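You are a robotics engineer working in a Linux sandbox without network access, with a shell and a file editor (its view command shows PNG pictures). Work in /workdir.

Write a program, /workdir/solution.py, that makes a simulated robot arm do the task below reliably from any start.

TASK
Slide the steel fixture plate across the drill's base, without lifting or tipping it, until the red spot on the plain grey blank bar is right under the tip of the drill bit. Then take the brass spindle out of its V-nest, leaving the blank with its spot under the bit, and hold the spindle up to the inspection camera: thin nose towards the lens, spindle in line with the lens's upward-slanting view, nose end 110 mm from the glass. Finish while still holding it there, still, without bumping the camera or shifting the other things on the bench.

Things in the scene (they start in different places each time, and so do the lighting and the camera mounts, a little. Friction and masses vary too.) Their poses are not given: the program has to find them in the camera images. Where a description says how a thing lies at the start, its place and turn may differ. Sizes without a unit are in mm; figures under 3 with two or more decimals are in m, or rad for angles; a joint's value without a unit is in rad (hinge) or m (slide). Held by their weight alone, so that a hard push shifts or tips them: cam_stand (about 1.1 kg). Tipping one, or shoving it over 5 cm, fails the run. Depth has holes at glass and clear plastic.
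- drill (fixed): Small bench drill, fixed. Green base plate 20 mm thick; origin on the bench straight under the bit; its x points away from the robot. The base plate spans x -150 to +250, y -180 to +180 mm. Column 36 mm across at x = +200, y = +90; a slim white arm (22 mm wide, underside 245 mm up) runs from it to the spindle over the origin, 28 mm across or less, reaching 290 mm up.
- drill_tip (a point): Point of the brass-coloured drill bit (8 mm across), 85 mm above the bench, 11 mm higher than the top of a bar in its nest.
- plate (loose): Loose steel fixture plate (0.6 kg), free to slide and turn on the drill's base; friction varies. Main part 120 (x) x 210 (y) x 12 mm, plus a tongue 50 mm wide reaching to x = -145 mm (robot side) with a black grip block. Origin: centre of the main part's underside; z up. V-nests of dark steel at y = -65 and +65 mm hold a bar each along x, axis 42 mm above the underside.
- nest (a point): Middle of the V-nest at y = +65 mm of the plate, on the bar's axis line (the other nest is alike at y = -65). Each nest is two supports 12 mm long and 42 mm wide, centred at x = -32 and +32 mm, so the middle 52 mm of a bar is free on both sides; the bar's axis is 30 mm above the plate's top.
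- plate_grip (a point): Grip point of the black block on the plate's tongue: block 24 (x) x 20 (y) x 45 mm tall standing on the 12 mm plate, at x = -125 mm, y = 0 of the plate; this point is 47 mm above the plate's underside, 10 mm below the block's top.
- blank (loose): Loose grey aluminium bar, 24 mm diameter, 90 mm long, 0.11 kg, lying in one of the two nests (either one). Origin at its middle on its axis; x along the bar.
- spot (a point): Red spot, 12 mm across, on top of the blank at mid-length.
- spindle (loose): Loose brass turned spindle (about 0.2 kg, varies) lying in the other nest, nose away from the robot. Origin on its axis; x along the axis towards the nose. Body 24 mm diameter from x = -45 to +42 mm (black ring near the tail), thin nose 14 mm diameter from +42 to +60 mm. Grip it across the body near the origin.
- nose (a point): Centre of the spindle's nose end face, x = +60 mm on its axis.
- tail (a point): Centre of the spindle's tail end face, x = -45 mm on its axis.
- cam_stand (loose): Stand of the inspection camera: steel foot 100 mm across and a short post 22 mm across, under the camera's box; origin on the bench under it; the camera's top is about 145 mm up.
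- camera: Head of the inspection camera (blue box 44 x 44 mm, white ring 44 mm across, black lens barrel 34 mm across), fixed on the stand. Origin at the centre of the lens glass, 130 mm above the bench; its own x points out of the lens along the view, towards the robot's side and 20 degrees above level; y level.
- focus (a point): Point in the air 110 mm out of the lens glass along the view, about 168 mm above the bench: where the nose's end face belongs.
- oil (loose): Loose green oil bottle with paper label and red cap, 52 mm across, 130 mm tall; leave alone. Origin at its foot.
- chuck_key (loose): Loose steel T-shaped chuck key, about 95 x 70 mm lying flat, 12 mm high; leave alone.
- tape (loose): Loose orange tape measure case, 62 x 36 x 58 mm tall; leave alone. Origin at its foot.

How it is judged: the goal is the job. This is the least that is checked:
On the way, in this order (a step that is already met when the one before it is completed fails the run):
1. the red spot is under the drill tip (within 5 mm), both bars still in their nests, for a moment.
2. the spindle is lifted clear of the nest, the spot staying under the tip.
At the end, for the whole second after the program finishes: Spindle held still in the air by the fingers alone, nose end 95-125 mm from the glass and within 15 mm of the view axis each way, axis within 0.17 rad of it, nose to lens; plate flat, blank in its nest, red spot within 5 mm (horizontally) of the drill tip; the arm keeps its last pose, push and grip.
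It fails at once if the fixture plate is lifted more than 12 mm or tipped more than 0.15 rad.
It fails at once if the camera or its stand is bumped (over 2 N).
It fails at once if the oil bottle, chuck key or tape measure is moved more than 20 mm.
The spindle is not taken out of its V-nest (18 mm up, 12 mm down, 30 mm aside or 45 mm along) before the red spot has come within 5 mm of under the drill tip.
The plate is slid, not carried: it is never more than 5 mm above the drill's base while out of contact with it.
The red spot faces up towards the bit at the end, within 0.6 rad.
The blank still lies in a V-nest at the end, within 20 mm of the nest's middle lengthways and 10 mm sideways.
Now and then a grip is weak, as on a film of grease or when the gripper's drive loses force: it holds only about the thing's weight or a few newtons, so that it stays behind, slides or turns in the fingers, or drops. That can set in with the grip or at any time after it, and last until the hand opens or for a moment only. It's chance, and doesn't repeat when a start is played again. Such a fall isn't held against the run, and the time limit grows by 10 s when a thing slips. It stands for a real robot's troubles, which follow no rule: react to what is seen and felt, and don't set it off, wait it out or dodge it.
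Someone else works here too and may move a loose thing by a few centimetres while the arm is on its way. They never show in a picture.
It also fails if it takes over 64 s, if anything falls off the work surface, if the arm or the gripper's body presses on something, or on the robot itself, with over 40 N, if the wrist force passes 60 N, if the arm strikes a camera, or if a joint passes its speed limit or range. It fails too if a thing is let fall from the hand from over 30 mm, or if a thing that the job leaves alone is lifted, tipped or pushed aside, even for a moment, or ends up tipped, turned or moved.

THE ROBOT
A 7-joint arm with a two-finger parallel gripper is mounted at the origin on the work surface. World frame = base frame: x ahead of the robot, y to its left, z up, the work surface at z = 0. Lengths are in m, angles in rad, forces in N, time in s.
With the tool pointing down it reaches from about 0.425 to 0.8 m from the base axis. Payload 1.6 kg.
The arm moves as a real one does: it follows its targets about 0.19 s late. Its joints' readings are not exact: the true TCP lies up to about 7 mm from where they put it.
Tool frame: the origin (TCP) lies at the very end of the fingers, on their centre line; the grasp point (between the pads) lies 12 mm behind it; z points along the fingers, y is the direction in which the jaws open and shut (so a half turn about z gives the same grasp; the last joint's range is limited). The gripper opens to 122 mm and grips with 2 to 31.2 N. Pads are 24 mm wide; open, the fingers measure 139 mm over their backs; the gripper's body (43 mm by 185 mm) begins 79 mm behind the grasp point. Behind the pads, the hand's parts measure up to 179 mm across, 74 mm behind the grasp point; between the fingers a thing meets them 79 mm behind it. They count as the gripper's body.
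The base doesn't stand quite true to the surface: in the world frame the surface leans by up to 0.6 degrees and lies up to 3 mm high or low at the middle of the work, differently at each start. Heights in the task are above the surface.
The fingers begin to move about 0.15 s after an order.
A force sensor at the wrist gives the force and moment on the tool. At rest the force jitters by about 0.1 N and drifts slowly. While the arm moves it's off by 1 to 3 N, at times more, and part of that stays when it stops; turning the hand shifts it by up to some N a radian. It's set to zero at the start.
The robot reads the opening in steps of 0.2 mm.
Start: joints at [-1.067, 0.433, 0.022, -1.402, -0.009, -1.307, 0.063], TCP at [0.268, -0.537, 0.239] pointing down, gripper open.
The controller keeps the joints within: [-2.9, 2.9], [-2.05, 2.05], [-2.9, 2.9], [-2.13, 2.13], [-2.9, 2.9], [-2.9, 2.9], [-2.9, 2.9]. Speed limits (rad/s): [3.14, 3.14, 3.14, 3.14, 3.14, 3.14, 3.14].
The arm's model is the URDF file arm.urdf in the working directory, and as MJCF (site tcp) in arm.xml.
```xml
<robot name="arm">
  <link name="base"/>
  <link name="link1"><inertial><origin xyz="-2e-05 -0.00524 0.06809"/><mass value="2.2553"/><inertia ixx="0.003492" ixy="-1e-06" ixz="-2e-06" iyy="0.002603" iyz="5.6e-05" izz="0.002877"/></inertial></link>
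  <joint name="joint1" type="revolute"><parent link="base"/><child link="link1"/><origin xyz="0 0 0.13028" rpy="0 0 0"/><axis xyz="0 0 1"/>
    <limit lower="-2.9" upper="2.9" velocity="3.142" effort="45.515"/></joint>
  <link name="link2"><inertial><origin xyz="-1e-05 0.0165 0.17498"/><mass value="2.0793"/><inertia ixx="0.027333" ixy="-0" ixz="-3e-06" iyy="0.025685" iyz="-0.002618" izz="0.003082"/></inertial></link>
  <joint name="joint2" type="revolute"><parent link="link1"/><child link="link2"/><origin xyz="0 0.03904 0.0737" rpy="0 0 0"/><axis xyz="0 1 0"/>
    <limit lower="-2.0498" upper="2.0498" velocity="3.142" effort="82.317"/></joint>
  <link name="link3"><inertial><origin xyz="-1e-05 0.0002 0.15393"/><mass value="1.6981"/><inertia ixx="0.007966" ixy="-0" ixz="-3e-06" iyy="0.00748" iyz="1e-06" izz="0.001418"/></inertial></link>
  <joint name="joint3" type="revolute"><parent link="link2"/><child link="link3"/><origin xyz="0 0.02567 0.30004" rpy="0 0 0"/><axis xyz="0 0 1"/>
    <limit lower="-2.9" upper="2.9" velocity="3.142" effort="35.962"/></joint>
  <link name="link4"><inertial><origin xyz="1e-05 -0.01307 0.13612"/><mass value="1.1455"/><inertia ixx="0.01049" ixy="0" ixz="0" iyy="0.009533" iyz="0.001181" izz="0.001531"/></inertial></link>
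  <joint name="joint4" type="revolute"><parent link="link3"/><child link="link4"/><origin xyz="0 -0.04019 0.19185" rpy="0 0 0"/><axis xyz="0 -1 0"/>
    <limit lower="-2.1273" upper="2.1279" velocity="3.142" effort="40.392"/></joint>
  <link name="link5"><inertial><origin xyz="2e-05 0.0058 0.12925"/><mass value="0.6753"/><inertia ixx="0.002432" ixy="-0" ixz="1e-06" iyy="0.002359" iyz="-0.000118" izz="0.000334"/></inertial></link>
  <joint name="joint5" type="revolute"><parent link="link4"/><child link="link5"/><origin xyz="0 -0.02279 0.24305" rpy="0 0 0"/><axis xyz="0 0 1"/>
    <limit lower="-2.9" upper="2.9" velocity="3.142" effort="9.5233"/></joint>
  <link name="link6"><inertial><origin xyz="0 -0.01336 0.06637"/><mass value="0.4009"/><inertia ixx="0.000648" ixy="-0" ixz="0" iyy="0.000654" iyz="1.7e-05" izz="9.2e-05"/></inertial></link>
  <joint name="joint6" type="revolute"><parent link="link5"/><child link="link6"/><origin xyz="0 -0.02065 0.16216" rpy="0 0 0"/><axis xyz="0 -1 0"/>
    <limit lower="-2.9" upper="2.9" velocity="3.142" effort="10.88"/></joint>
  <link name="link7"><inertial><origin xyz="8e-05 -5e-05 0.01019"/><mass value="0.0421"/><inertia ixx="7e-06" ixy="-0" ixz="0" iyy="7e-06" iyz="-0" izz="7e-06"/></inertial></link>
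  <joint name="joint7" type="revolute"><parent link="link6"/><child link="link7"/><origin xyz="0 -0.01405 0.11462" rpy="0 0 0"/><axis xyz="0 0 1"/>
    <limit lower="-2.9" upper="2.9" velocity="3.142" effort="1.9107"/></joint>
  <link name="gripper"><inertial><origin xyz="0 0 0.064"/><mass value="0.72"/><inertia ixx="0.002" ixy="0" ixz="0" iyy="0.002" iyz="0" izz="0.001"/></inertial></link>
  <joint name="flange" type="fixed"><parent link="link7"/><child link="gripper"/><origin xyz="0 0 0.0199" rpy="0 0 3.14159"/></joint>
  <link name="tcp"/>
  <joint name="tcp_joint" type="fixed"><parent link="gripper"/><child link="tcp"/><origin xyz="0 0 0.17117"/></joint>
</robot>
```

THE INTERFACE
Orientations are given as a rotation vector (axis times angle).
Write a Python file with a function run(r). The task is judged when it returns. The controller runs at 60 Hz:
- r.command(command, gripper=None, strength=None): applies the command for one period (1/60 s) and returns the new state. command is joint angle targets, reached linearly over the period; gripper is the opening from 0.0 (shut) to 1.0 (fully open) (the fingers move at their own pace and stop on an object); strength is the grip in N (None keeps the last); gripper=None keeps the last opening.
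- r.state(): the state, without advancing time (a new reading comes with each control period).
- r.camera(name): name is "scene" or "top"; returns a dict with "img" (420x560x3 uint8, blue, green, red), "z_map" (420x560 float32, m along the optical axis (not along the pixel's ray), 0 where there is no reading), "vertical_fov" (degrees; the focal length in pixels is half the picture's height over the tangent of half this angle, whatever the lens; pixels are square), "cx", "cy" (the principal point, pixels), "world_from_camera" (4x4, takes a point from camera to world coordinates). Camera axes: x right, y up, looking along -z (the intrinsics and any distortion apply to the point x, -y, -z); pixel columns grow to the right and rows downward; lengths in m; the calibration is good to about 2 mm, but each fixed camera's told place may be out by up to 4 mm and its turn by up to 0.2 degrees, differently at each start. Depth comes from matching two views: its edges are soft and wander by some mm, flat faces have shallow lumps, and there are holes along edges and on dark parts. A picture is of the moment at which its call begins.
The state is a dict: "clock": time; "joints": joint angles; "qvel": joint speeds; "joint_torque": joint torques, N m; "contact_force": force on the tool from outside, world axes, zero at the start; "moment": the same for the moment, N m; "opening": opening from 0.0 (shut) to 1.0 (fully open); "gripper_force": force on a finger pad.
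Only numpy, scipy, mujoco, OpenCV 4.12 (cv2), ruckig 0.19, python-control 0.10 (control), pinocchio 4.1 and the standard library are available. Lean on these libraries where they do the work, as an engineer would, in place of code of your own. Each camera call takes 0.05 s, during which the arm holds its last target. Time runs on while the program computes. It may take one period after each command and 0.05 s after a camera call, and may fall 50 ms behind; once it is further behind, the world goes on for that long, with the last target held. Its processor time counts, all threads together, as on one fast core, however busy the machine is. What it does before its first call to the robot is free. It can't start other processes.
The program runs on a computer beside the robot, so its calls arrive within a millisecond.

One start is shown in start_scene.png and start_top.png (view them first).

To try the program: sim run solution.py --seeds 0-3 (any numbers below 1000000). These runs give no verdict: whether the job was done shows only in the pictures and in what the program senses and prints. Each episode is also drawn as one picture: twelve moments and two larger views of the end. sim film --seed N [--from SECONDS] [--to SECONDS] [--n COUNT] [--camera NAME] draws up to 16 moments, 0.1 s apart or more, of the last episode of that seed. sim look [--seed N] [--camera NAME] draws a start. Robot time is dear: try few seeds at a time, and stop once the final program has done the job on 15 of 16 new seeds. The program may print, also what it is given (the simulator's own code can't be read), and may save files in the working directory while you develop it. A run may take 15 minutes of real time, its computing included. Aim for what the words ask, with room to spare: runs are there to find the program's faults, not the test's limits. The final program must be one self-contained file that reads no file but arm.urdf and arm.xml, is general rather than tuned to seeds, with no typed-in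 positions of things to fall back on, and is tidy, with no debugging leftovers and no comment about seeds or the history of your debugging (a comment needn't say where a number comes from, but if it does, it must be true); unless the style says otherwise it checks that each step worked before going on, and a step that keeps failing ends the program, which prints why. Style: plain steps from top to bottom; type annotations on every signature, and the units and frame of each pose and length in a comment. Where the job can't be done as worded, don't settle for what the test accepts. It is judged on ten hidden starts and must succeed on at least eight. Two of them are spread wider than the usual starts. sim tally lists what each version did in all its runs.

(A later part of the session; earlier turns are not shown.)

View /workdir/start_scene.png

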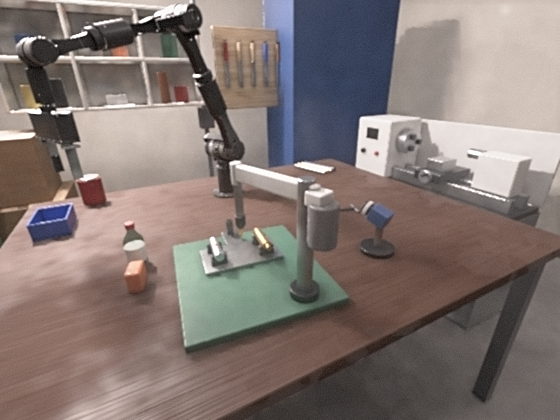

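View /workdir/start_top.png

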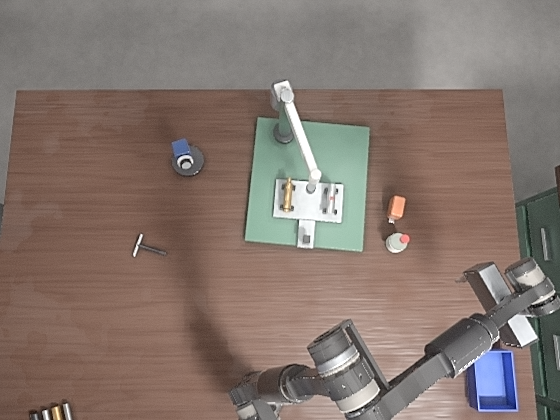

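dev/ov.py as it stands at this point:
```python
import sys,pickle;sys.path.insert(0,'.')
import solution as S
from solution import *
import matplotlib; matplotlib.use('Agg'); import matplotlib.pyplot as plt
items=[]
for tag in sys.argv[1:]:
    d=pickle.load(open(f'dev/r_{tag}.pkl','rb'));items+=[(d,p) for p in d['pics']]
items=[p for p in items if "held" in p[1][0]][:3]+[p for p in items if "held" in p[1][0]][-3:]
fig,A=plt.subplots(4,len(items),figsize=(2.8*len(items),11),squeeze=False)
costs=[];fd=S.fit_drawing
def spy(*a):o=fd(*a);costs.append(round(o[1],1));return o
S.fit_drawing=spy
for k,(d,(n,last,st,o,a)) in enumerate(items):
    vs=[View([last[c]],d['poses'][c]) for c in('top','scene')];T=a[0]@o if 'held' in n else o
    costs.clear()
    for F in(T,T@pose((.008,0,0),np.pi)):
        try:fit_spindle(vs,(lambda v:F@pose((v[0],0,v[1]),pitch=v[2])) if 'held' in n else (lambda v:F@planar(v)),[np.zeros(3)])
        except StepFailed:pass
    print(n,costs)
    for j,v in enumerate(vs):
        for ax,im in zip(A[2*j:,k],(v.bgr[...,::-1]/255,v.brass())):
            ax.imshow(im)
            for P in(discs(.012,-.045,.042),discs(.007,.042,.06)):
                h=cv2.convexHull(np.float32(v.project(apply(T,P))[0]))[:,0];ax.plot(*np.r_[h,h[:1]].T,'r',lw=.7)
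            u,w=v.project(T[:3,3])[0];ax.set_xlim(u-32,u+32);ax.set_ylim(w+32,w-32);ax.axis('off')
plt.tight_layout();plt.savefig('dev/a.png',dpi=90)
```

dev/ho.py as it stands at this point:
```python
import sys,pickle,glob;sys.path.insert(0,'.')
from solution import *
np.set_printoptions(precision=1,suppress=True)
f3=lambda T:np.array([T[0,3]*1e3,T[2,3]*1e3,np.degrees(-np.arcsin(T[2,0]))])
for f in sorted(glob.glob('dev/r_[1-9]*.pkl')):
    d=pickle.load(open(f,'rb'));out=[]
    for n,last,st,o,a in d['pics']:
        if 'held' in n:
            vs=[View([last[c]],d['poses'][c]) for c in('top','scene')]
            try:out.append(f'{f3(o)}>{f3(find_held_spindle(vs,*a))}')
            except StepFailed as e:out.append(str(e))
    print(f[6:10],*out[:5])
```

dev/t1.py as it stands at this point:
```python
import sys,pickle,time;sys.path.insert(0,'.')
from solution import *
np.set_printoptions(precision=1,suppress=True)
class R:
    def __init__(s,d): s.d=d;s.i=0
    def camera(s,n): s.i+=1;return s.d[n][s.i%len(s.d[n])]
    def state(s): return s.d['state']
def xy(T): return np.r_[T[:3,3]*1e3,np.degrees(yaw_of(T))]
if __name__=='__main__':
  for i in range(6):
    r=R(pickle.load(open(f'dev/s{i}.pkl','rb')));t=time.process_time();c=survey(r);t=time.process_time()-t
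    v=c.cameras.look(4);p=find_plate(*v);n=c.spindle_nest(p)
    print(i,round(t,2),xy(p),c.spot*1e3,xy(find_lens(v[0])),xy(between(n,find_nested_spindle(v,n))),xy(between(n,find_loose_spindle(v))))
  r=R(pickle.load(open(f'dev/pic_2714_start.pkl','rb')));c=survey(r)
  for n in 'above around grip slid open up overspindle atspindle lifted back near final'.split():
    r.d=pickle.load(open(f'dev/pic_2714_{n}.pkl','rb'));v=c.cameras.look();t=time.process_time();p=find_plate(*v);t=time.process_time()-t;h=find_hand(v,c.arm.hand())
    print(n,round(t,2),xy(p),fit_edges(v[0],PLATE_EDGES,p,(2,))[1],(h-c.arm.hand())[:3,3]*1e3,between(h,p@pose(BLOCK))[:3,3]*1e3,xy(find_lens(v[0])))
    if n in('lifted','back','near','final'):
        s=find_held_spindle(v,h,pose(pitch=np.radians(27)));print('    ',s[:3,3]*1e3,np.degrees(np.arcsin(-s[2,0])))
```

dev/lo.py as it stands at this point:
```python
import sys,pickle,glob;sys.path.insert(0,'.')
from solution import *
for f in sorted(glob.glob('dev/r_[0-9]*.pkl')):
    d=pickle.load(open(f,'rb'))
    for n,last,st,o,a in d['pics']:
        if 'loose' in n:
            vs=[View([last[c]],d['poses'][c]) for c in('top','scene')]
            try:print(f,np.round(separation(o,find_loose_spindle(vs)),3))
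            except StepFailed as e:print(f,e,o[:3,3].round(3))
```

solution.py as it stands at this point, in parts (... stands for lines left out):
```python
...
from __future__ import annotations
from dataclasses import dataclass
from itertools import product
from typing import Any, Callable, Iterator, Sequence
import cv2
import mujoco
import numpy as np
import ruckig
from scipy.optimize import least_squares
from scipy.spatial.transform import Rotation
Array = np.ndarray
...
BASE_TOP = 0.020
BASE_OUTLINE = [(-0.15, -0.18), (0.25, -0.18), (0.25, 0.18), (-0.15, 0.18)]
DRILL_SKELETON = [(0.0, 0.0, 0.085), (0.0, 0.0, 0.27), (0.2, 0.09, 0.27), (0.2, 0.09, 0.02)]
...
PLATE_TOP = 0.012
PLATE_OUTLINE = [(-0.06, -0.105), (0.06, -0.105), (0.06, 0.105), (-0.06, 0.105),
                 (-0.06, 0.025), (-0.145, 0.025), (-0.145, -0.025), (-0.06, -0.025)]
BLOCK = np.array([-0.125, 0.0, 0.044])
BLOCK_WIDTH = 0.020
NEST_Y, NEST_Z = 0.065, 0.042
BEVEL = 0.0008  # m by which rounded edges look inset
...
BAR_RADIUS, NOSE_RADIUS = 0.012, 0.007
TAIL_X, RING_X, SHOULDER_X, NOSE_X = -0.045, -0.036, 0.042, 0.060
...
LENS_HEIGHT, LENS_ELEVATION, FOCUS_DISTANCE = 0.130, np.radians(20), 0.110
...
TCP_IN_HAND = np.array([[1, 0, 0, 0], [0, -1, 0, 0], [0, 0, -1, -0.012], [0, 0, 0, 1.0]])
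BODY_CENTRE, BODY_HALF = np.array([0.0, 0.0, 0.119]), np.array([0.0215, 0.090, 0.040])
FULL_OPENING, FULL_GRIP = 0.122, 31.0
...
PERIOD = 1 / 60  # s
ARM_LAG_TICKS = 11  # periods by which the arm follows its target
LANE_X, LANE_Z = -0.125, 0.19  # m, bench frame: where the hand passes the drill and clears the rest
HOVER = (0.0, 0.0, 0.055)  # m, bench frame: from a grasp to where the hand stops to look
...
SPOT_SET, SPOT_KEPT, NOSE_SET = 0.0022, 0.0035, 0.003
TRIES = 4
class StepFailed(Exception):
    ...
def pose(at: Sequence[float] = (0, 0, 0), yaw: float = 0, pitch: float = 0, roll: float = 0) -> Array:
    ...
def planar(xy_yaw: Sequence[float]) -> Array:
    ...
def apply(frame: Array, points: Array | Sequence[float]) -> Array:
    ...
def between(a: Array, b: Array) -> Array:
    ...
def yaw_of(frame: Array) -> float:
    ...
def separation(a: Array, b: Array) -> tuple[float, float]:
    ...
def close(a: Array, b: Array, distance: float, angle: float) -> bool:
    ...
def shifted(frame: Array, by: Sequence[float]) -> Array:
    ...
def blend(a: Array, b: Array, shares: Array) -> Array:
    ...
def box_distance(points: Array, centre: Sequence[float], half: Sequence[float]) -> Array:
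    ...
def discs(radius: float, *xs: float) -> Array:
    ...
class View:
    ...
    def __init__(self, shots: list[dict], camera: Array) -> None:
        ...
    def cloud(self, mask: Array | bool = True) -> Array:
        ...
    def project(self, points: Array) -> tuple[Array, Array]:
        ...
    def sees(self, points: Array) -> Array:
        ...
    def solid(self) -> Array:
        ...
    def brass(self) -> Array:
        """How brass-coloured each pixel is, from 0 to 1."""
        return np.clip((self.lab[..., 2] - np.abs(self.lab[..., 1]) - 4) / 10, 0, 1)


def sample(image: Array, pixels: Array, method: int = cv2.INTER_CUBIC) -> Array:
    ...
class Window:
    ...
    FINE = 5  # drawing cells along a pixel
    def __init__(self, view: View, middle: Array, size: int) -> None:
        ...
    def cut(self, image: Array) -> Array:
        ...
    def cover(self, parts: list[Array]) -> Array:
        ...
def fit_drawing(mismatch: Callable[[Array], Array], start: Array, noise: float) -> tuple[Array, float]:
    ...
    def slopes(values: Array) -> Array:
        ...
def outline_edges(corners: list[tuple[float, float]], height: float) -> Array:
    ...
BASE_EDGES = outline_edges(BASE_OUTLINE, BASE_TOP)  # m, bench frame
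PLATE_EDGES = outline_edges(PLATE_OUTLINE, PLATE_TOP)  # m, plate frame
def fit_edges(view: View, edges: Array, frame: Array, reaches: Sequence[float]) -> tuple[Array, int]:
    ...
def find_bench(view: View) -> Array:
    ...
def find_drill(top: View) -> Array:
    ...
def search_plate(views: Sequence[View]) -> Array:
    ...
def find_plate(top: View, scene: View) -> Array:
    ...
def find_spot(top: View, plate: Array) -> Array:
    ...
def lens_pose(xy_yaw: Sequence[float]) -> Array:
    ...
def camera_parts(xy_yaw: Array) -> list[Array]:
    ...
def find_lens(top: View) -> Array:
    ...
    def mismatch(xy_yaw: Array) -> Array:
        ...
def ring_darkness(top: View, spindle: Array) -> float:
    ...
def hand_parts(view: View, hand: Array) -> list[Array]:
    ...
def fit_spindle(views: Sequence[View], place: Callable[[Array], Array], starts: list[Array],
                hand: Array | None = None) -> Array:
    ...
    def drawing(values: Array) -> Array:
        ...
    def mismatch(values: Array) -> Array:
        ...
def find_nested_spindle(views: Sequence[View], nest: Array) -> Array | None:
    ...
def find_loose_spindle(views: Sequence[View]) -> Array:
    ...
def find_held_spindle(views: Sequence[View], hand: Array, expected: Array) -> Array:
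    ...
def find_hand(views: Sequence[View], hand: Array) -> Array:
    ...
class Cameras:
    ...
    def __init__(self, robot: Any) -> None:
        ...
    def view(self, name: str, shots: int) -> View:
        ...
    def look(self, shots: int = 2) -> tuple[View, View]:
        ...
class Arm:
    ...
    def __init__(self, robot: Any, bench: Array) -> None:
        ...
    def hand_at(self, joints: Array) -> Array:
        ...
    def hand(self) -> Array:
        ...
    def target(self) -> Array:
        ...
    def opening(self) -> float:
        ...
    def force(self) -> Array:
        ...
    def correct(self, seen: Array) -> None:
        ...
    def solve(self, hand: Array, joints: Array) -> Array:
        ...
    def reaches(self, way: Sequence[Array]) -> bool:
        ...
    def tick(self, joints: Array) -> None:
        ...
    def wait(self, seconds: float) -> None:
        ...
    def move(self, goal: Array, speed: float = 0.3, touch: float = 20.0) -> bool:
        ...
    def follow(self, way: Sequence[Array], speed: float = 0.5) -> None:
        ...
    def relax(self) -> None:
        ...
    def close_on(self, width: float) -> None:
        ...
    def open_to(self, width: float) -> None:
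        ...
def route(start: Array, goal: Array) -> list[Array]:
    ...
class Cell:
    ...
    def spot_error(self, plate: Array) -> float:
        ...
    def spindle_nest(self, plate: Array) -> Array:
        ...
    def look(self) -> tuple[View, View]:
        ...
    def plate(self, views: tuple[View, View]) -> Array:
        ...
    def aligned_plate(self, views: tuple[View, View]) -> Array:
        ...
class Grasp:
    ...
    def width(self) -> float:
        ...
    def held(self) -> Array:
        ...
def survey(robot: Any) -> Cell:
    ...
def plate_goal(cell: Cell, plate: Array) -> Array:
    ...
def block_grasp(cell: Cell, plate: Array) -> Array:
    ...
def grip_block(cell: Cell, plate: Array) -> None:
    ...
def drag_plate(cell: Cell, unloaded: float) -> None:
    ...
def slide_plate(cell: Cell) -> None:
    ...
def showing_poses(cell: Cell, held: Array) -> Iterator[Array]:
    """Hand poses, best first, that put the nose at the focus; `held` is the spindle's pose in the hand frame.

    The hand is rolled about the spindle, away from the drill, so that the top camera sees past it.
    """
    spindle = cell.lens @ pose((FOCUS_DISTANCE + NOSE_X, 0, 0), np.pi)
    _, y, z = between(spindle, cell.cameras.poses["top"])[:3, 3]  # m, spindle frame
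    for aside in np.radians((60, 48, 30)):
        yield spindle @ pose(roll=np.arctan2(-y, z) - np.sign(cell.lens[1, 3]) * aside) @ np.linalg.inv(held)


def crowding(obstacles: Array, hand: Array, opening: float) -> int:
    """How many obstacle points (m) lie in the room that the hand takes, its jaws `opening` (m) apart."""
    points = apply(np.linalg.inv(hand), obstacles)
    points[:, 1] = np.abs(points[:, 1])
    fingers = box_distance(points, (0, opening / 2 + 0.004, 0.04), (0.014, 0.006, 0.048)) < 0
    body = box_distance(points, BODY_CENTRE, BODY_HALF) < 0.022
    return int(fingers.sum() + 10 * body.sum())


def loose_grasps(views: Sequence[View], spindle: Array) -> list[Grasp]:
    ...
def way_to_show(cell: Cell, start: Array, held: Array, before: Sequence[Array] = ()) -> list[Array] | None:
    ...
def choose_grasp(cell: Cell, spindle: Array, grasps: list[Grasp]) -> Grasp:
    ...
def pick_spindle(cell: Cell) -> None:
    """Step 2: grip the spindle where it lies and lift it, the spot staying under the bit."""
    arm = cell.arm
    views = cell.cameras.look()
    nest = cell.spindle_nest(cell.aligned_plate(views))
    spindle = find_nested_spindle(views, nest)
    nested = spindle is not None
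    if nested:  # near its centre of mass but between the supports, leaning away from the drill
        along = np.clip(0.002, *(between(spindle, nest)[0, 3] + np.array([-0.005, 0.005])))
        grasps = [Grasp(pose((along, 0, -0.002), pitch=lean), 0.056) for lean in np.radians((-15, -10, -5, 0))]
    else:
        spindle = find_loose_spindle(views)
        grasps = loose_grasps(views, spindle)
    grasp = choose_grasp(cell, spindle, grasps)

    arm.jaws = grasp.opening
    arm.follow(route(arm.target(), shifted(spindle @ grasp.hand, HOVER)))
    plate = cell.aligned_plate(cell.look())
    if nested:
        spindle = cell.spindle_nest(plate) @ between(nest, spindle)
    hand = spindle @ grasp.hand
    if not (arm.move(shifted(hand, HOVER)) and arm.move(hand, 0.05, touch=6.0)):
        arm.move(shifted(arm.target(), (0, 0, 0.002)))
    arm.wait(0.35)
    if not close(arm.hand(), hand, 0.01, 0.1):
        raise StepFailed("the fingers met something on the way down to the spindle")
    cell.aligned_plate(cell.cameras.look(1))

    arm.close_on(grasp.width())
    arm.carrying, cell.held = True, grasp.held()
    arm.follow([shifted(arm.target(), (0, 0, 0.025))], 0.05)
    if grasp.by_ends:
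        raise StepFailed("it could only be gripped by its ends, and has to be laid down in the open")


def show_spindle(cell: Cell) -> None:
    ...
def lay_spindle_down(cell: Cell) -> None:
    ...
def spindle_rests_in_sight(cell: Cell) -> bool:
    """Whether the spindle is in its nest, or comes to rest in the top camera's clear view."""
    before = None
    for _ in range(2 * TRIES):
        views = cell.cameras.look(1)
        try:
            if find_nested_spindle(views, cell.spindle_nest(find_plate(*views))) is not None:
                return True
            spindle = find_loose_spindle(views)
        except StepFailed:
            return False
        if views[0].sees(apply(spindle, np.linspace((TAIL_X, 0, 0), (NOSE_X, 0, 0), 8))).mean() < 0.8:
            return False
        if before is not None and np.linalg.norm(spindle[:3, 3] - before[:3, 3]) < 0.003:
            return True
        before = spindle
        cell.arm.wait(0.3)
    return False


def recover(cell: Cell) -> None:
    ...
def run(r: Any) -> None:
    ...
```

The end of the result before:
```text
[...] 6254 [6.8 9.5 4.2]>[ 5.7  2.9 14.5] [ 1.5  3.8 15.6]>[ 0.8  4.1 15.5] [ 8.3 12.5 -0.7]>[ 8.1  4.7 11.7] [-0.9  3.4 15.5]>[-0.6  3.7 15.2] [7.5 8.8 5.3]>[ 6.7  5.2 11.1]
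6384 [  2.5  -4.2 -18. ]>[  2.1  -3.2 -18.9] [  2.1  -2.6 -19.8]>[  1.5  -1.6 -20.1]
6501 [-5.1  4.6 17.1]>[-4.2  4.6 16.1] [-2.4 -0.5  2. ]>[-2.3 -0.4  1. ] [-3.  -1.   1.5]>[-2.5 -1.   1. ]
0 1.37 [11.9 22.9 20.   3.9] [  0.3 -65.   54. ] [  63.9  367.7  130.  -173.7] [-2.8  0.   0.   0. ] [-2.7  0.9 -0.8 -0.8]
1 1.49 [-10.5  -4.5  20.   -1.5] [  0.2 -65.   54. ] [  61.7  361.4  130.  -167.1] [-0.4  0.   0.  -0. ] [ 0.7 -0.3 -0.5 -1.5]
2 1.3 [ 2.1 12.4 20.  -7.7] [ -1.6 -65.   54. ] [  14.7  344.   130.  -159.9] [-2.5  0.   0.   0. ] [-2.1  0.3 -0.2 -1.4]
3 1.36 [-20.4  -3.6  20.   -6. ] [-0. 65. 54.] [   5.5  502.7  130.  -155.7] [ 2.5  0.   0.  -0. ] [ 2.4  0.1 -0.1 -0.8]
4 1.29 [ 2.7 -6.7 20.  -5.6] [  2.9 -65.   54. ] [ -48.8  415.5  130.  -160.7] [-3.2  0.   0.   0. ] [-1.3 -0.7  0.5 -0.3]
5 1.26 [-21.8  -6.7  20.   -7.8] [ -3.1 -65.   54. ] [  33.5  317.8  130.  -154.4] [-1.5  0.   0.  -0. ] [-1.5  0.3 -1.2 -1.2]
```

```bash
cd /workdir; python - <<'E'
s=open('solution.py').read()
def rep(a,b):
    global s
    assert s.count(a)==1,a;s=s.replace(a,b)
def between_(a,b,new):
    global s
    i=s.index(a);j=s.index(b,i) if b else len(s);s=s[:i]+new+s[j:]
rep("np.radians((60, 48, 30))","np.radians((60, 54, 48, 35))")
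rep("def crowding(",'''def nested_grasps(cell: Cell, spindle: Array, nest: Array) -> list[Grasp]:
    """Grasps of the spindle near its centre of mass and between the nest's supports, the best first.

    Leaning away from the drill is preferred, as long as the focus then stays well within reach.
    """
    along = np.clip(0.002, *(between(spindle, nest)[0, 3] + np.array([-0.005, 0.005])))  # m, spindle frame
    *leaning, upright = (Grasp(pose((along, 0, -0.002), pitch=lean), 0.056) for lean in np.radians((-15, -10, -5, 0)))
    spare = 0.06 * cell.lens[:3, 0]  # m, in case the camera is moved towards the robot
    return [grasp for grasp in leaning
            if cell.arm.reaches([shifted(next(showing_poses(cell, grasp.held())), spare)])] + [upright]


def crowding(''')
between_("    if nested:  # near its","    else:\n        spindle = find_loose","    if nested:\n        grasps = nested_grasps(cell, spindle, nest)\n")
open('solution.py','w').write(s)
E
cat solution.py dev/wrap.txt > dev/w.py; sim run dev/w.py --seeds 2001,2004 | tee dev/log.txt; python dev/ov.py $(grep tag dev/log.txt | awk '{print $2}')
```

View /workdir/dev/a.png

```text
seed 2001: ran (27.14 s, 2.59 s of it while the program computed)
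  peaks (forces smoothed over 0.04 s; joint_speed as a share of its limit): {'wrist_N': 6.65, 'joint_speed': 0.31}
  printed:
    [0.0-1.0] survey (array([625.5, -45.2,  -2.9,  18.1,   0.2,  -0.5]), array([ -1.2, -65. ,  54. ]))
    [1.3-7.5] grip_block 
    [7.5-11.0] drag_plate 
    the spot is 1.0 mm from under the bit
    [11.9-20.3] pick_spindle 
    [24.0-24.1] find_held_spindle [ 6.9 -0.   4.9 -0.   1.  -0. ]
    [25.2-25.4] find_held_spindle [ 6.  -0.   5.  -0.   0.8 -0. ]
    the nose is 0.9 mm from the focus and the axis 0.002 rad off the view
    [20.3-25.6] show_spindle ('spot', 0.7, array([ 0.9,  0.5,  0. , -2. , -0.8, -1.5,  0.6]), 'offset', array([ 5.4, -3.6,  1.5]))
    done
    tag 6254
seed 2004: ran (27.95 s, 2.53 s of it while the program computed)
  peaks (forces smoothed over 0.04 s; joint_speed as a share of its limit): {'wrist_N': 3.6, 'joint_speed': 0.32}; upsets: ['cam_stand was moved 35 mm at 23.7 s']
  printed:
    [0.0-1.0] survey (array([ 563. , -118. ,    3.2,    7.1,    0.1,    0.2]), array([ 1.4, 65. , 54. ]))
    [1.2-7.3] grip_block 
    [7.3-9.9] drag_plate 
    the spot is 0.5 mm from under the bit
    [10.8-19.1] pick_spindle 
    [24.5-24.6] find_held_spindle [ 3.8 -0.   3.7 -0.   0.5  0. ]
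    [26.1-26.2] find_held_spindle [ 6.4 -0.   3.8  0.   1.4 -0. ]
    the nose is 2.8 mm from the focus and the axis 0.040 rad off the view
    [19.1-26.4] show_spindle ('spot', 0.2, array([ 0.8,  0.5,  0. , -1.9, -0.9, -1.5,  0.5]), 'offset', array([ 3.7, -4.4,  3.6]))
    done
    tag 5630
seed 2001 drawn, picture: /workdir/pics/film_62_2001.png
seed 2004 drawn, picture: /workdir/pics/film_62_2004.png
2 run
find_held_spindle [48.5, 52.1]
find_held_spindle [47.0, 50.7]
find_held_spindle [46.5, 48.1]
find_held_spindle [47.0, 50.7]
find_held_spindle [46.5, 48.1]
find_held_spindle [46.2, 47.1]
```

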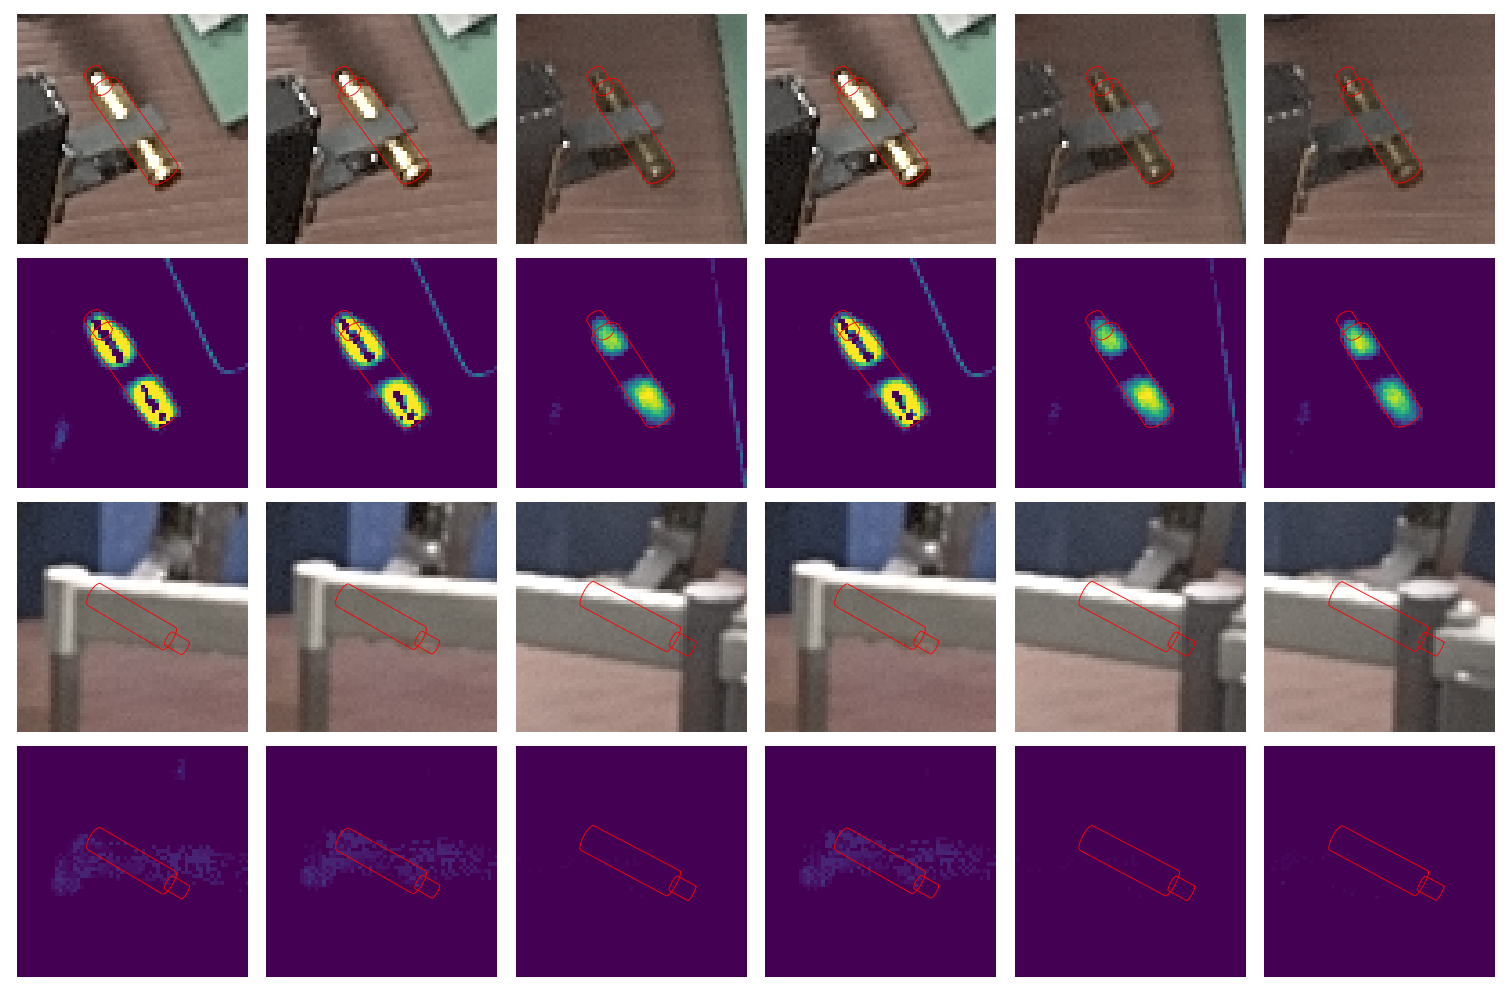

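```bash
cd /workdir; python - <<'E'
s=open('solution.py').read()
a='''        return np.clip((self.lab[..., 2] - np.abs(self.lab[..., 1]) - 4) / 10, 0, 1)
'''
assert a in s
s=s.replace(a,'''        light, red, yellow = cv2.split(self.lab)
        shade = np.clip(66 / (cv2.blur(light, (3, 3)) + 16), 1, 1.5)  # colours fade in dim light
        return np.clip((shade * (yellow - np.abs(red)) - 4) / 10, 0, 1)
''')
open('solution.py','w').write(s)
E
python dev/ho.py; python dev/t1.py 2>&1 | head -6; python dev/lo.py | awk '{print $2,$3}' | sort | uniq -c | tail -8;  python dev/ov.py 5630 6176;awk 'length>120' solution.py
```

View /workdir/dev/a.png

```text
5210 [ -4.9  -7.4 -28.3]>[ -5.1  -6.5 -28. ] [ -3.2  -5.1 -28.3]>[ -4.   -4.2 -28.5]
5389 [-0.2  2.1 13.8]>[-0.7  2.1 15.1] [-1.5  2.3 14.9]>[-1.8  1.8 15.4]
5415 [-5.8  5.1 16.7]>[-4.4  3.9 16.1] [-5.   4.2 16.4]>[-5.9  4.2 16.4]
5458 [-1.6  2.7 16.9]>[-1.9  2.8 16.8] [-1.8  3.  16.9]>[-1.7  2.9 16.5]
5552 [-1.4  2.3 15.6]>[-2.7  2.6 15.9] [-0.4  1.9 16.2]>[-2.2  2.7 16. ]
5630 [3.8 3.7 0.5]>[1.1 3.7 0.3] [6.4 3.8 1.4]>[2.2 4.4 0.6]
5767 [-4.   2.8 16.4]>[-4.8  2.  18.2] [-4.3  2.3 16.3]>[-4.7  1.6 16.8]
5775 [-1.1  3.  15.3]>[-1.   3.  14.3] [  8.  -25.2  68.4]>[  4.7 -27.3  63.9]
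5796 [ 25.4   4.1 -12.7]>[ 22.9   4.8 -14.6] [ 24.    4.6 -12.5]>[ 21.5   5.6 -14.5] [ 25.8   4.5 -12.2]>[ 22.1   5.4 -14.3]
5807 [-2.6  1.2 15.6]>[-2.6  1.6 15.6] [-4.   1.8 15.4]>[-3.2  1.9 15.3] [-3.7  1.9 15.3]>[-2.6  2.3 15.3]
5812 [-7.2 -0.  13.9]>[-7.6  0.1 13.9] [-6.8 -0.6 13.5]>[-7.7 -0.3 13. ]
5942 [ 0.5 -2.6 19.2]>[ 1.1 -1.5 18.4] [-3.3 -1.3  1.6]>[-3.1 -0.4  1.2] [-2.3 -2.   2.3]>[-1.4 -0.9  1.2]
6130 [-1.1  3.1 16.6]>[-0.8  3.  16.4] [-1.6  1.9 16.1]>[-1.6  2.1 16.4]
6169 [-1.   1.8 15. ]>[-1.4  2.4 15. ] [ 0.3  1.3 15.3]>[-0.7  1.7 15.3]
6176 [-2.1  2.4 17.2]>[-1.6  2.7 16.6] [20.6 -3.1  1.6]>[18.2 -2.8  1.3] [20.  -2.   2.1]>[17.3 -1.7  2.4]
6202 [ 17.8 -12.2  14.3]>[ 13.6 -11.5  14.8] [ 19.4 -12.7  13.5]>[ 15.4 -11.5  16.4]
6221 [ 0.3  3.1 16.7]>[ 0.3  2.9 16.6] [ 3.5  2.6 16.8]>[ 1.1  3.  15.8] [ 2.9  3.1 17. ]>[ 1.5  3.3 16.1]
6254 [6.9 4.9 1. ]>[7.3 4.9 1.8] [6.  5.  0.8]>[5.8 4.8 1.8]
6384 [  2.5  -4.2 -18. ]>[  1.2  -3.4 -19. ] [  2.1  -2.6 -19.8]>[  0.5  -2.1 -20. ]
6501 [-5.1  4.6 17.1]>[-4.3  4.9 16.5] [-2.4 -0.5  2. ]>[-2.5  0.1  1.1] [-3.  -1.   1.5]>[-3.1 -0.4  1.3]
0 1.35 [11.9 22.9 20.   3.9] [  0.3 -65.   54. ] [  63.9  367.7  130.  -173.7] [-2.6  0.   0.   0. ] [-2.8  0.9 -0.8 -1. ]
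1 1.27 [-10.5  -4.5  20.   -1.5] [  0.2 -65.   54. ] [  61.7  361.4  130.  -167.1] [ 0.7  0.   0.  -0. ] [ 0.9 -0.6 -0.5 -1.5]
2 1.26 [ 2.1 12.4 20.  -7.7] [ -1.6 -65.   54. ] [  14.7  344.   130.  -159.9] [-2.4  0.   0.   0. ] [-1.8  0.1 -0.2 -1.2]
3 1.26 [-20.4  -3.6  20.   -6. ] [-0. 65. 54.] [   5.5  502.7  130.  -155.7] [ 3.4  0.   0.  -0. ] [ 3.1 -0.3 -0.1 -0.6]
4 1.25 [ 2.7 -6.7 20.  -5.6] [  2.9 -65.   54. ] [ -48.8  415.5  130.  -160.7] [-0.5  0.   0.   0. ] [ 0.  -0.6  0.5 -0.4]
5 1.29 [-21.8  -6.7  20.   -7.8] [ -3.1 -65.   54. ] [  33.5  317.8  130.  -154.4] [ 0.7  0.   0.  -0. ] [-0.6  0.  -1.2 -1.5]
      1 [0.002 0.005]
      2 [0.002 0.007]
      1 [0.002 0.01
      1 [0.002 0.016]
      1 [0.003 0.002]
      1 [0.003 0.005]
      1 [0.003 0.015]
      7 the spindle
find_held_spindle [40.7, 42.0]
find_held_spindle [36.0, 37.4]
find_held_spindle [76.2, 80.8]
find_held_spindle [76.2, 80.8]
find_held_spindle [75.1, 78.0]
find_held_spindle [72.8, 75.5]
```

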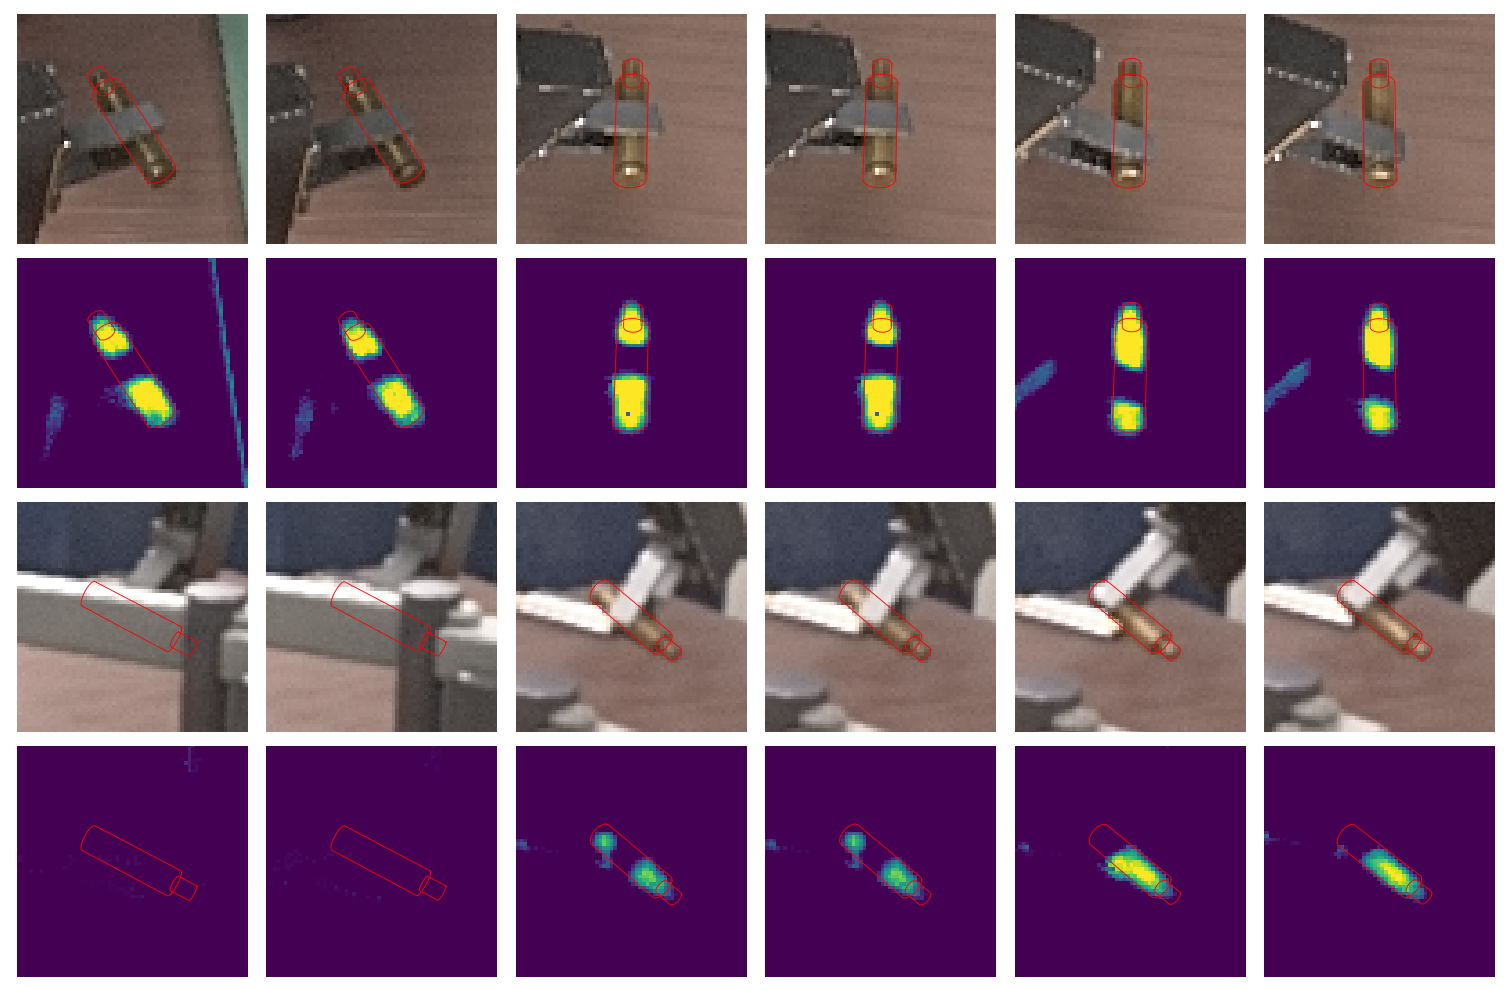

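```bash
cd /workdir; sim run solution.py --seeds 3000-3007 | grep -v "printed"
```

```text
seed 3000: ran (28.07 s, 2.51 s of it while the program computed)
  peaks (forces smoothed over 0.04 s; joint_speed as a share of its limit): {'wrist_N': 3.61, 'joint_speed': 0.33}
    the spot is 0.2 mm from under the bit
    the grip is weak; gripping again
    the nose is 0.9 mm from the focus and the axis 0.001 rad off the view
    done
seed 3001: ran (26.63 s, 2.57 s of it while the program computed)
  peaks (forces smoothed over 0.04 s; joint_speed as a share of its limit): {'wrist_N': 3.19, 'joint_speed': 0.34}
    the spot is 0.3 mm from under the bit
    the nose is 1.0 mm from the focus and the axis 0.003 rad off the view
    done
seed 3002: ran (25.87 s, 2.47 s of it while the program computed)
  peaks (forces smoothed over 0.04 s; joint_speed as a share of its limit): {'wrist_N': 3.6, 'joint_speed': 0.31}
    the spot is 0.9 mm from under the bit
    the nose is 2.6 mm from the focus and the axis 0.010 rad off the view
    done
seed 3003: ran (27.42 s, 2.57 s of it while the program computed)
  peaks (forces smoothed over 0.04 s; joint_speed as a share of its limit): {'wrist_N': 3.22, 'joint_speed': 0.31}
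    the spot is 0.7 mm from under the bit
    the nose is 1.3 mm from the focus and the axis 0.006 rad off the view
    done
seed 3004: ran (27.12 s, 2.48 s of it while the program computed)
  peaks (forces smoothed over 0.04 s; joint_speed as a share of its limit): {'wrist_N': 3.68, 'joint_speed': 0.34}
    the spot is 0.4 mm from under the bit
    the nose is 2.2 mm from the focus and the axis 0.016 rad off the view
    done
seed 3005: ran (28.04 s, 2.41 s of it while the program computed)
  peaks (forces smoothed over 0.04 s; joint_speed as a share of its limit): {'wrist_N': 6.51, 'joint_speed': 0.33}
    the spot is 1.9 mm from under the bit
    the nose is 2.7 mm from the focus and the axis 0.018 rad off the view
    done
seed 3006: ran (26.64 s, 2.42 s of it while the program computed)
  peaks (forces smoothed over 0.04 s; joint_speed as a share of its limit): {'wrist_N': 2.79, 'joint_speed': 0.34}; upsets: ['cam_stand was moved 27 mm at 14.6 s']
    the spot is 0.7 mm from under the bit
    the nose is 2.5 mm from the focus and the axis 0.009 rad off the view
    done
seed 3007: ran (26.42 s, 2.45 s of it while the program computed)
  peaks (forces smoothed over 0.04 s; joint_speed as a share of its limit): {'wrist_N': 4.47, 'joint_speed': 0.35}
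    the spot is 0.4 mm from under the bit
    the nose is 1.5 mm from the focus and the axis 0.010 rad off the view
    done
seed 3000 drawn, picture: /workdir/pics/film_70_3000.png
seed 3001 drawn, picture: /workdir/pics/film_70_3001.png
seed 3002 drawn, picture: /workdir/pics/film_70_3002.png
seed 3003 drawn, picture: /workdir/pics/film_70_3003.png
seed 3004 drawn, picture: /workdir/pics/film_70_3004.png
seed 3005 drawn, picture: /workdir/pics/film_70_3005.png
seed 3006 drawn, picture: /workdir/pics/film_70_3006.png
seed 3007 drawn, picture: /workdir/pics/film_70_3007.png
8 run
```

```bash
cd /workdir; sim run solution.py --seeds 3008-3015 | grep -v "printed"; python -c "
import cv2,glob,numpy as np
F=sorted(glob.glob('pics/film_*_30[01][0-9].png'),key=lambda f:f[-8:]);print(len(F))
I=[]
for f in F:
    im=cv2.imread(f);t=np.hstack([im[770:970,90:440],im[820:1020,760:1110]]);cv2.putText(t,f[-8:-4],(3,16),0,.6,(0,255,255),2);I.append(t)
I+=[0*I[0]]*2
cv2.imwrite('dev/a.png',np.vstack([np.hstack(I[i:i+3]) for i in range(0,18,3)]))"
```

View /workdir/dev/a.png

```text
seed 3008: ran (26.41 s, 2.64 s of it while the program computed)
  peaks (forces smoothed over 0.04 s; joint_speed as a share of its limit): {'wrist_N': 3.15, 'joint_speed': 0.33}
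    the spot is 0.2 mm from under the bit
    the nose is 0.6 mm from the focus and the axis 0.014 rad off the view
    done
seed 3009: ran (29.37 s, 2.89 s of it while the program computed)
  peaks (forces smoothed over 0.04 s; joint_speed as a share of its limit): {'wrist_N': 3.59, 'joint_speed': 0.33}; upsets: ['cam_stand was moved 21 mm at 25.7 s']
    the spot is 0.5 mm from under the bit
    the nose is 0.8 mm from the focus and the axis 0.001 rad off the view
    done
seed 3010: ran (27.12 s, 2.46 s of it while the program computed)
  peaks (forces smoothed over 0.04 s; joint_speed as a share of its limit): {'wrist_N': 4.98, 'joint_speed': 0.34}; upsets: ['cam_stand was moved 18 mm at 16.8 s']
    the spot is 0.5 mm from under the bit
    the nose is 2.6 mm from the focus and the axis 0.002 rad off the view
    done
seed 3011: ran (28.52 s, 2.87 s of it while the program computed)
  peaks (forces smoothed over 0.04 s; joint_speed as a share of its limit): {'wrist_N': 5.88, 'joint_speed': 0.32}; upsets: ['cam_stand was moved 27 mm at 17.5 s']
    the spot is 0.2 mm from under the bit
    the nose is 2.6 mm from the focus and the axis 0.005 rad off the view
    done
seed 3012: ran (34.68 s, 2.91 s of it while the program computed)
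  peaks (forces smoothed over 0.04 s; joint_speed as a share of its limit): {'wrist_N': 6.8, 'joint_speed': 0.35}
    the spot is 3.6 mm from under the bit
    the spot is 0.6 mm from under the bit
    the nose is 0.8 mm from the focus and the axis 0.000 rad off the view
    done
seed 3013: ran (27.92 s, 2.48 s of it while the program computed)
  peaks (forces smoothed over 0.04 s; joint_speed as a share of its limit): {'wrist_N': 3.65, 'joint_speed': 0.32}
    the spot is 0.3 mm from under the bit
    the nose is 0.8 mm from the focus and the axis 0.008 rad off the view
    done
seed 3014: ran (26.01 s, 2.49 s of it while the program computed)
  peaks (forces smoothed over 0.04 s; joint_speed as a share of its limit): {'wrist_N': 5.25, 'joint_speed': 0.36}
    the spot is 0.8 mm from under the bit
    the nose is 2.2 mm from the focus and the axis 0.005 rad off the view
    done
seed 3015: ran (27.57 s, 2.45 s of it while the program computed)
  peaks (forces smoothed over 0.04 s; joint_speed as a share of its limit): {'wrist_N': 3.29, 'joint_speed': 0.32}; upsets: ['cam_stand was moved 17 mm at 23.8 s']
    the spot is 0.4 mm from under the bit
    the nose is 0.9 mm from the focus and the axis 0.003 rad off the view
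    done
seed 3008 drawn, picture: /workdir/pics/film_78_3008.png
seed 3009 drawn, picture: /workdir/pics/film_78_3009.png
seed 3010 drawn, picture: /workdir/pics/film_78_3010.png
seed 3011 drawn, picture: /workdir/pics/film_78_3011.png
seed 3012 drawn, picture: /workdir/pics/film_78_3012.png
seed 3013 drawn, picture: /workdir/pics/film_78_3013.png
seed 3014 drawn, picture: /workdir/pics/film_78_3014.png
seed 3015 drawn, picture: /workdir/pics/film_78_3015.png
8 run
16
```

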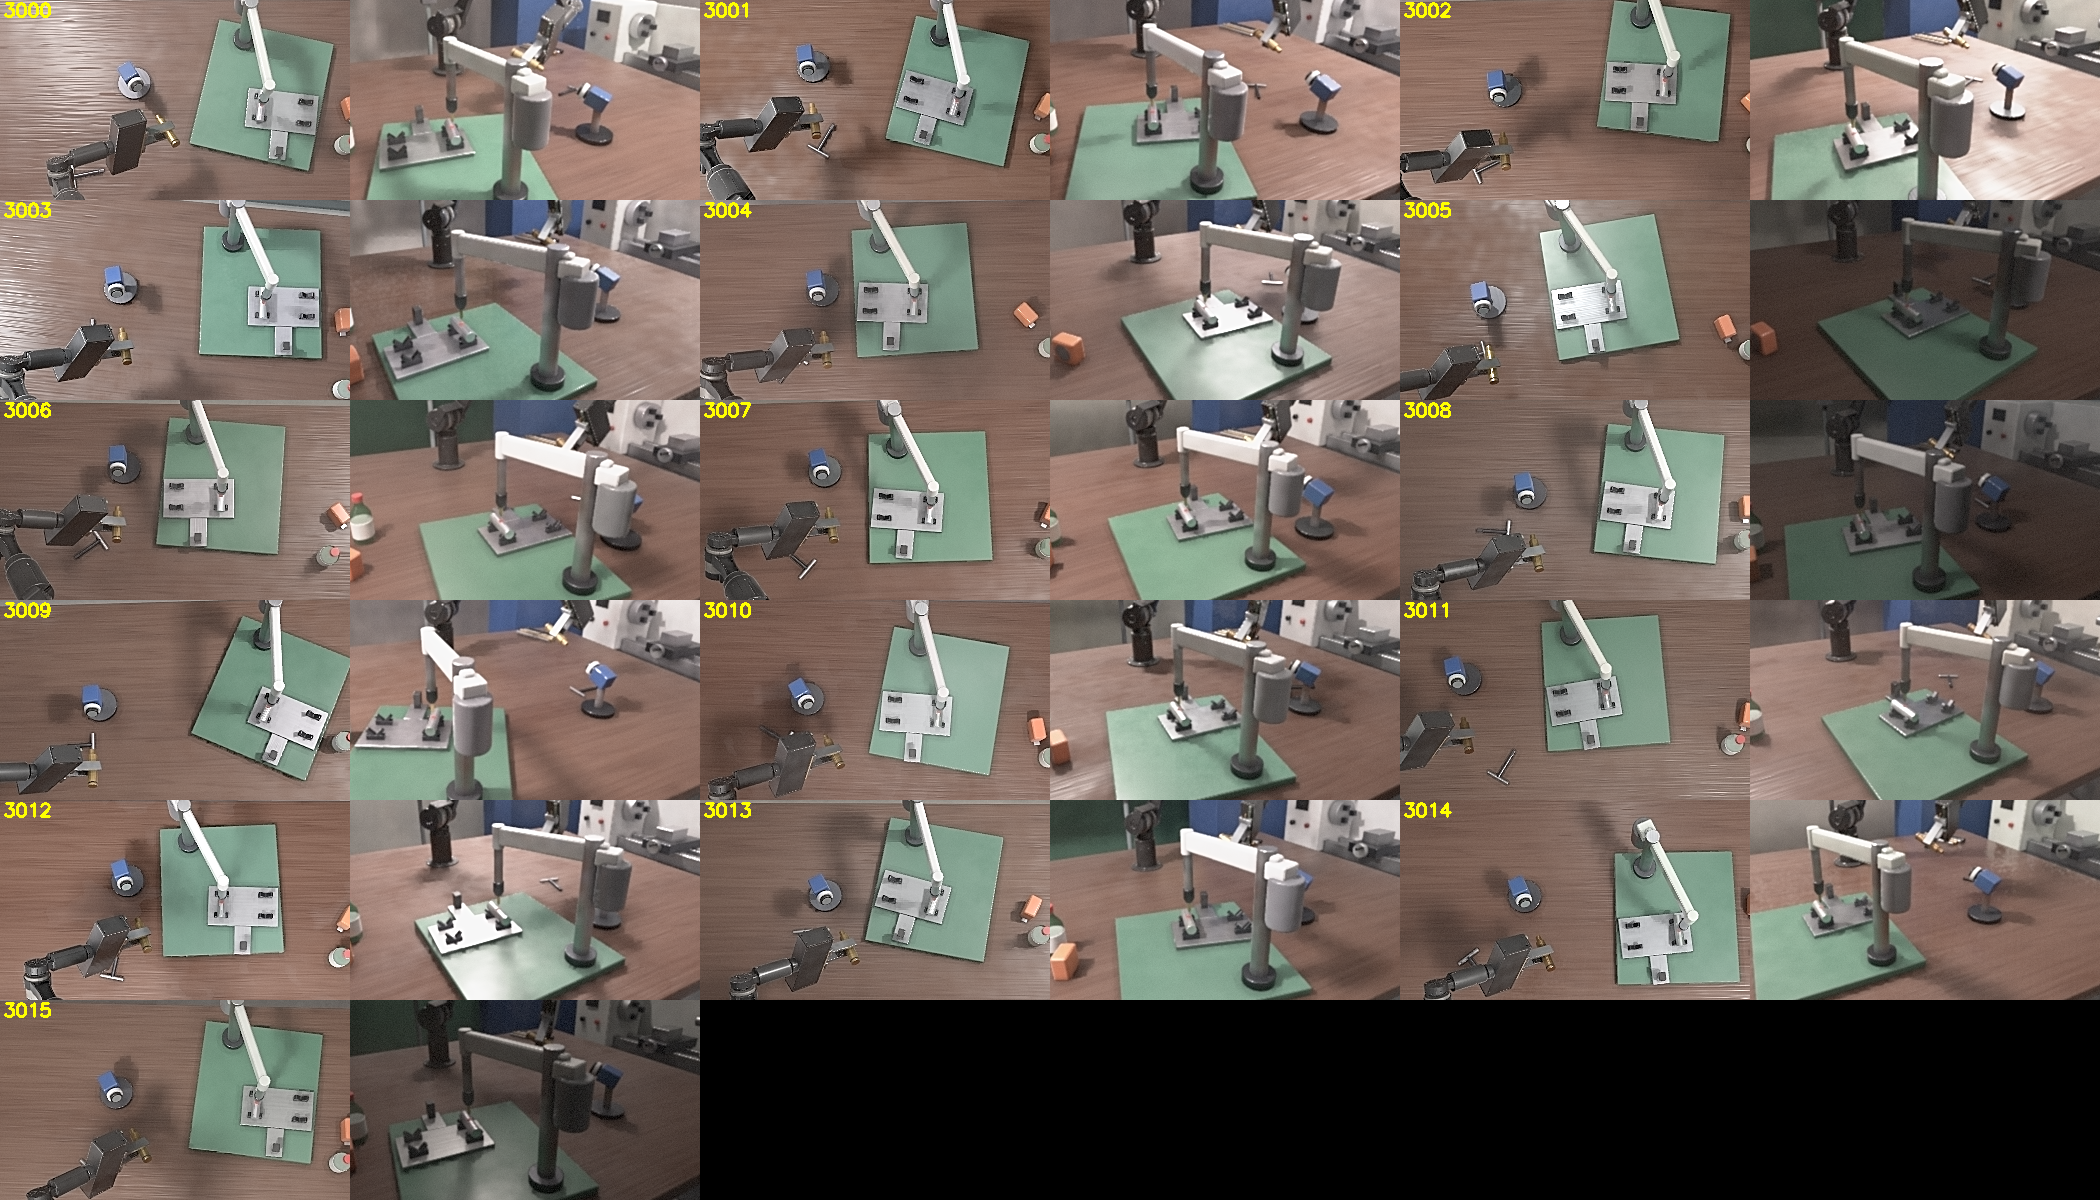

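```bash
cd /workdir; sim tally | tail -30; grep -niE "seed|debug|pickle|dev/|open\(" solution.py; python - <<'E'
import ast
t=ast.parse(open('solution.py').read())
print([n.name for n in ast.walk(t) if isinstance(n,ast.FunctionDef) and (n.returns is None or any(a.annotation is None and a.arg!='self' for a in n.args.args))])
src=open('solution.py').read();import re
print([n for n in set(re.findall(r'def (\w+)',src)+re.findall(r'\b([A-Z_]{4,})\b',src)) if len(re.findall(r'\b'+n+r'\b',src))==1])
E
rm -rf dev/*.pkl __pycache__
```

```text
versions 1-11: 19 runs
version 12, dev/w.py: 1 runs, on seeds 1; peak wrist force 27 N, highest fall 136 mm, largest shift of a thing to be left alone 0 mm
version 13, dev/w.py: 1 runs, on seeds 5; peak wrist force 5 N, highest fall 0 mm, largest shift of a thing to be left alone 0 mm
version 14, dev/w.py: 1 runs, on seeds 1; peak wrist force 6 N, highest fall 116 mm, largest shift of a thing to be left alone 0 mm
version 15, dev/w.py: 6 runs, on seeds 10-15; peak wrist force 6 N, highest fall 0 mm, largest shift of a thing to be left alone 0 mm
version 16, dev/w.py: 6 runs, on seeds 13-14,16-19; peak wrist force 5 N, highest fall 0 mm, largest shift of a thing to be left alone 0 mm
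version 17, dev/w2.py: 12 runs, on seeds 100-111; peak wrist force 0 N, highest fall 0 mm, largest shift of a thing to be left alone 0 mm
version 18, dev/w2.py: 2 runs, on seeds 102,104; peak wrist force 0 N, highest fall 0 mm, largest shift of a thing to be left alone 0 mm
version 19, dev/w.py: 2 runs, on seeds 102,107; peak wrist force 6 N, highest fall 112 mm, largest shift of a thing to be left alone 0 mm
version 20, solution.py: 8 runs, on seeds 2000-2007; peak wrist force 8 N, highest fall 1 mm, largest shift of a thing to be left alone 0 mm
version 21, dev/w.py: 2 runs, on seeds 2001,2004; peak wrist force 7 N, highest fall 0 mm, largest shift of a thing to be left alone 0 mm
version 22, dev/w.py: 2 runs, on seeds 2001,2004; peak wrist force 7 N, highest fall 0 mm, largest shift of a thing to be left alone 0 mm
version 23, solution.py as it stands: 16 runs, on seeds 3000-3015; peak wrist force 7 N, highest fall 0 mm, largest shift of a thing to be left alone 0 mm
[]
['run', 'MORPH_CLOSE', 'INTER_CUBIC', 'HAND', 'BENCH', 'CC_STAT_AREA']
```

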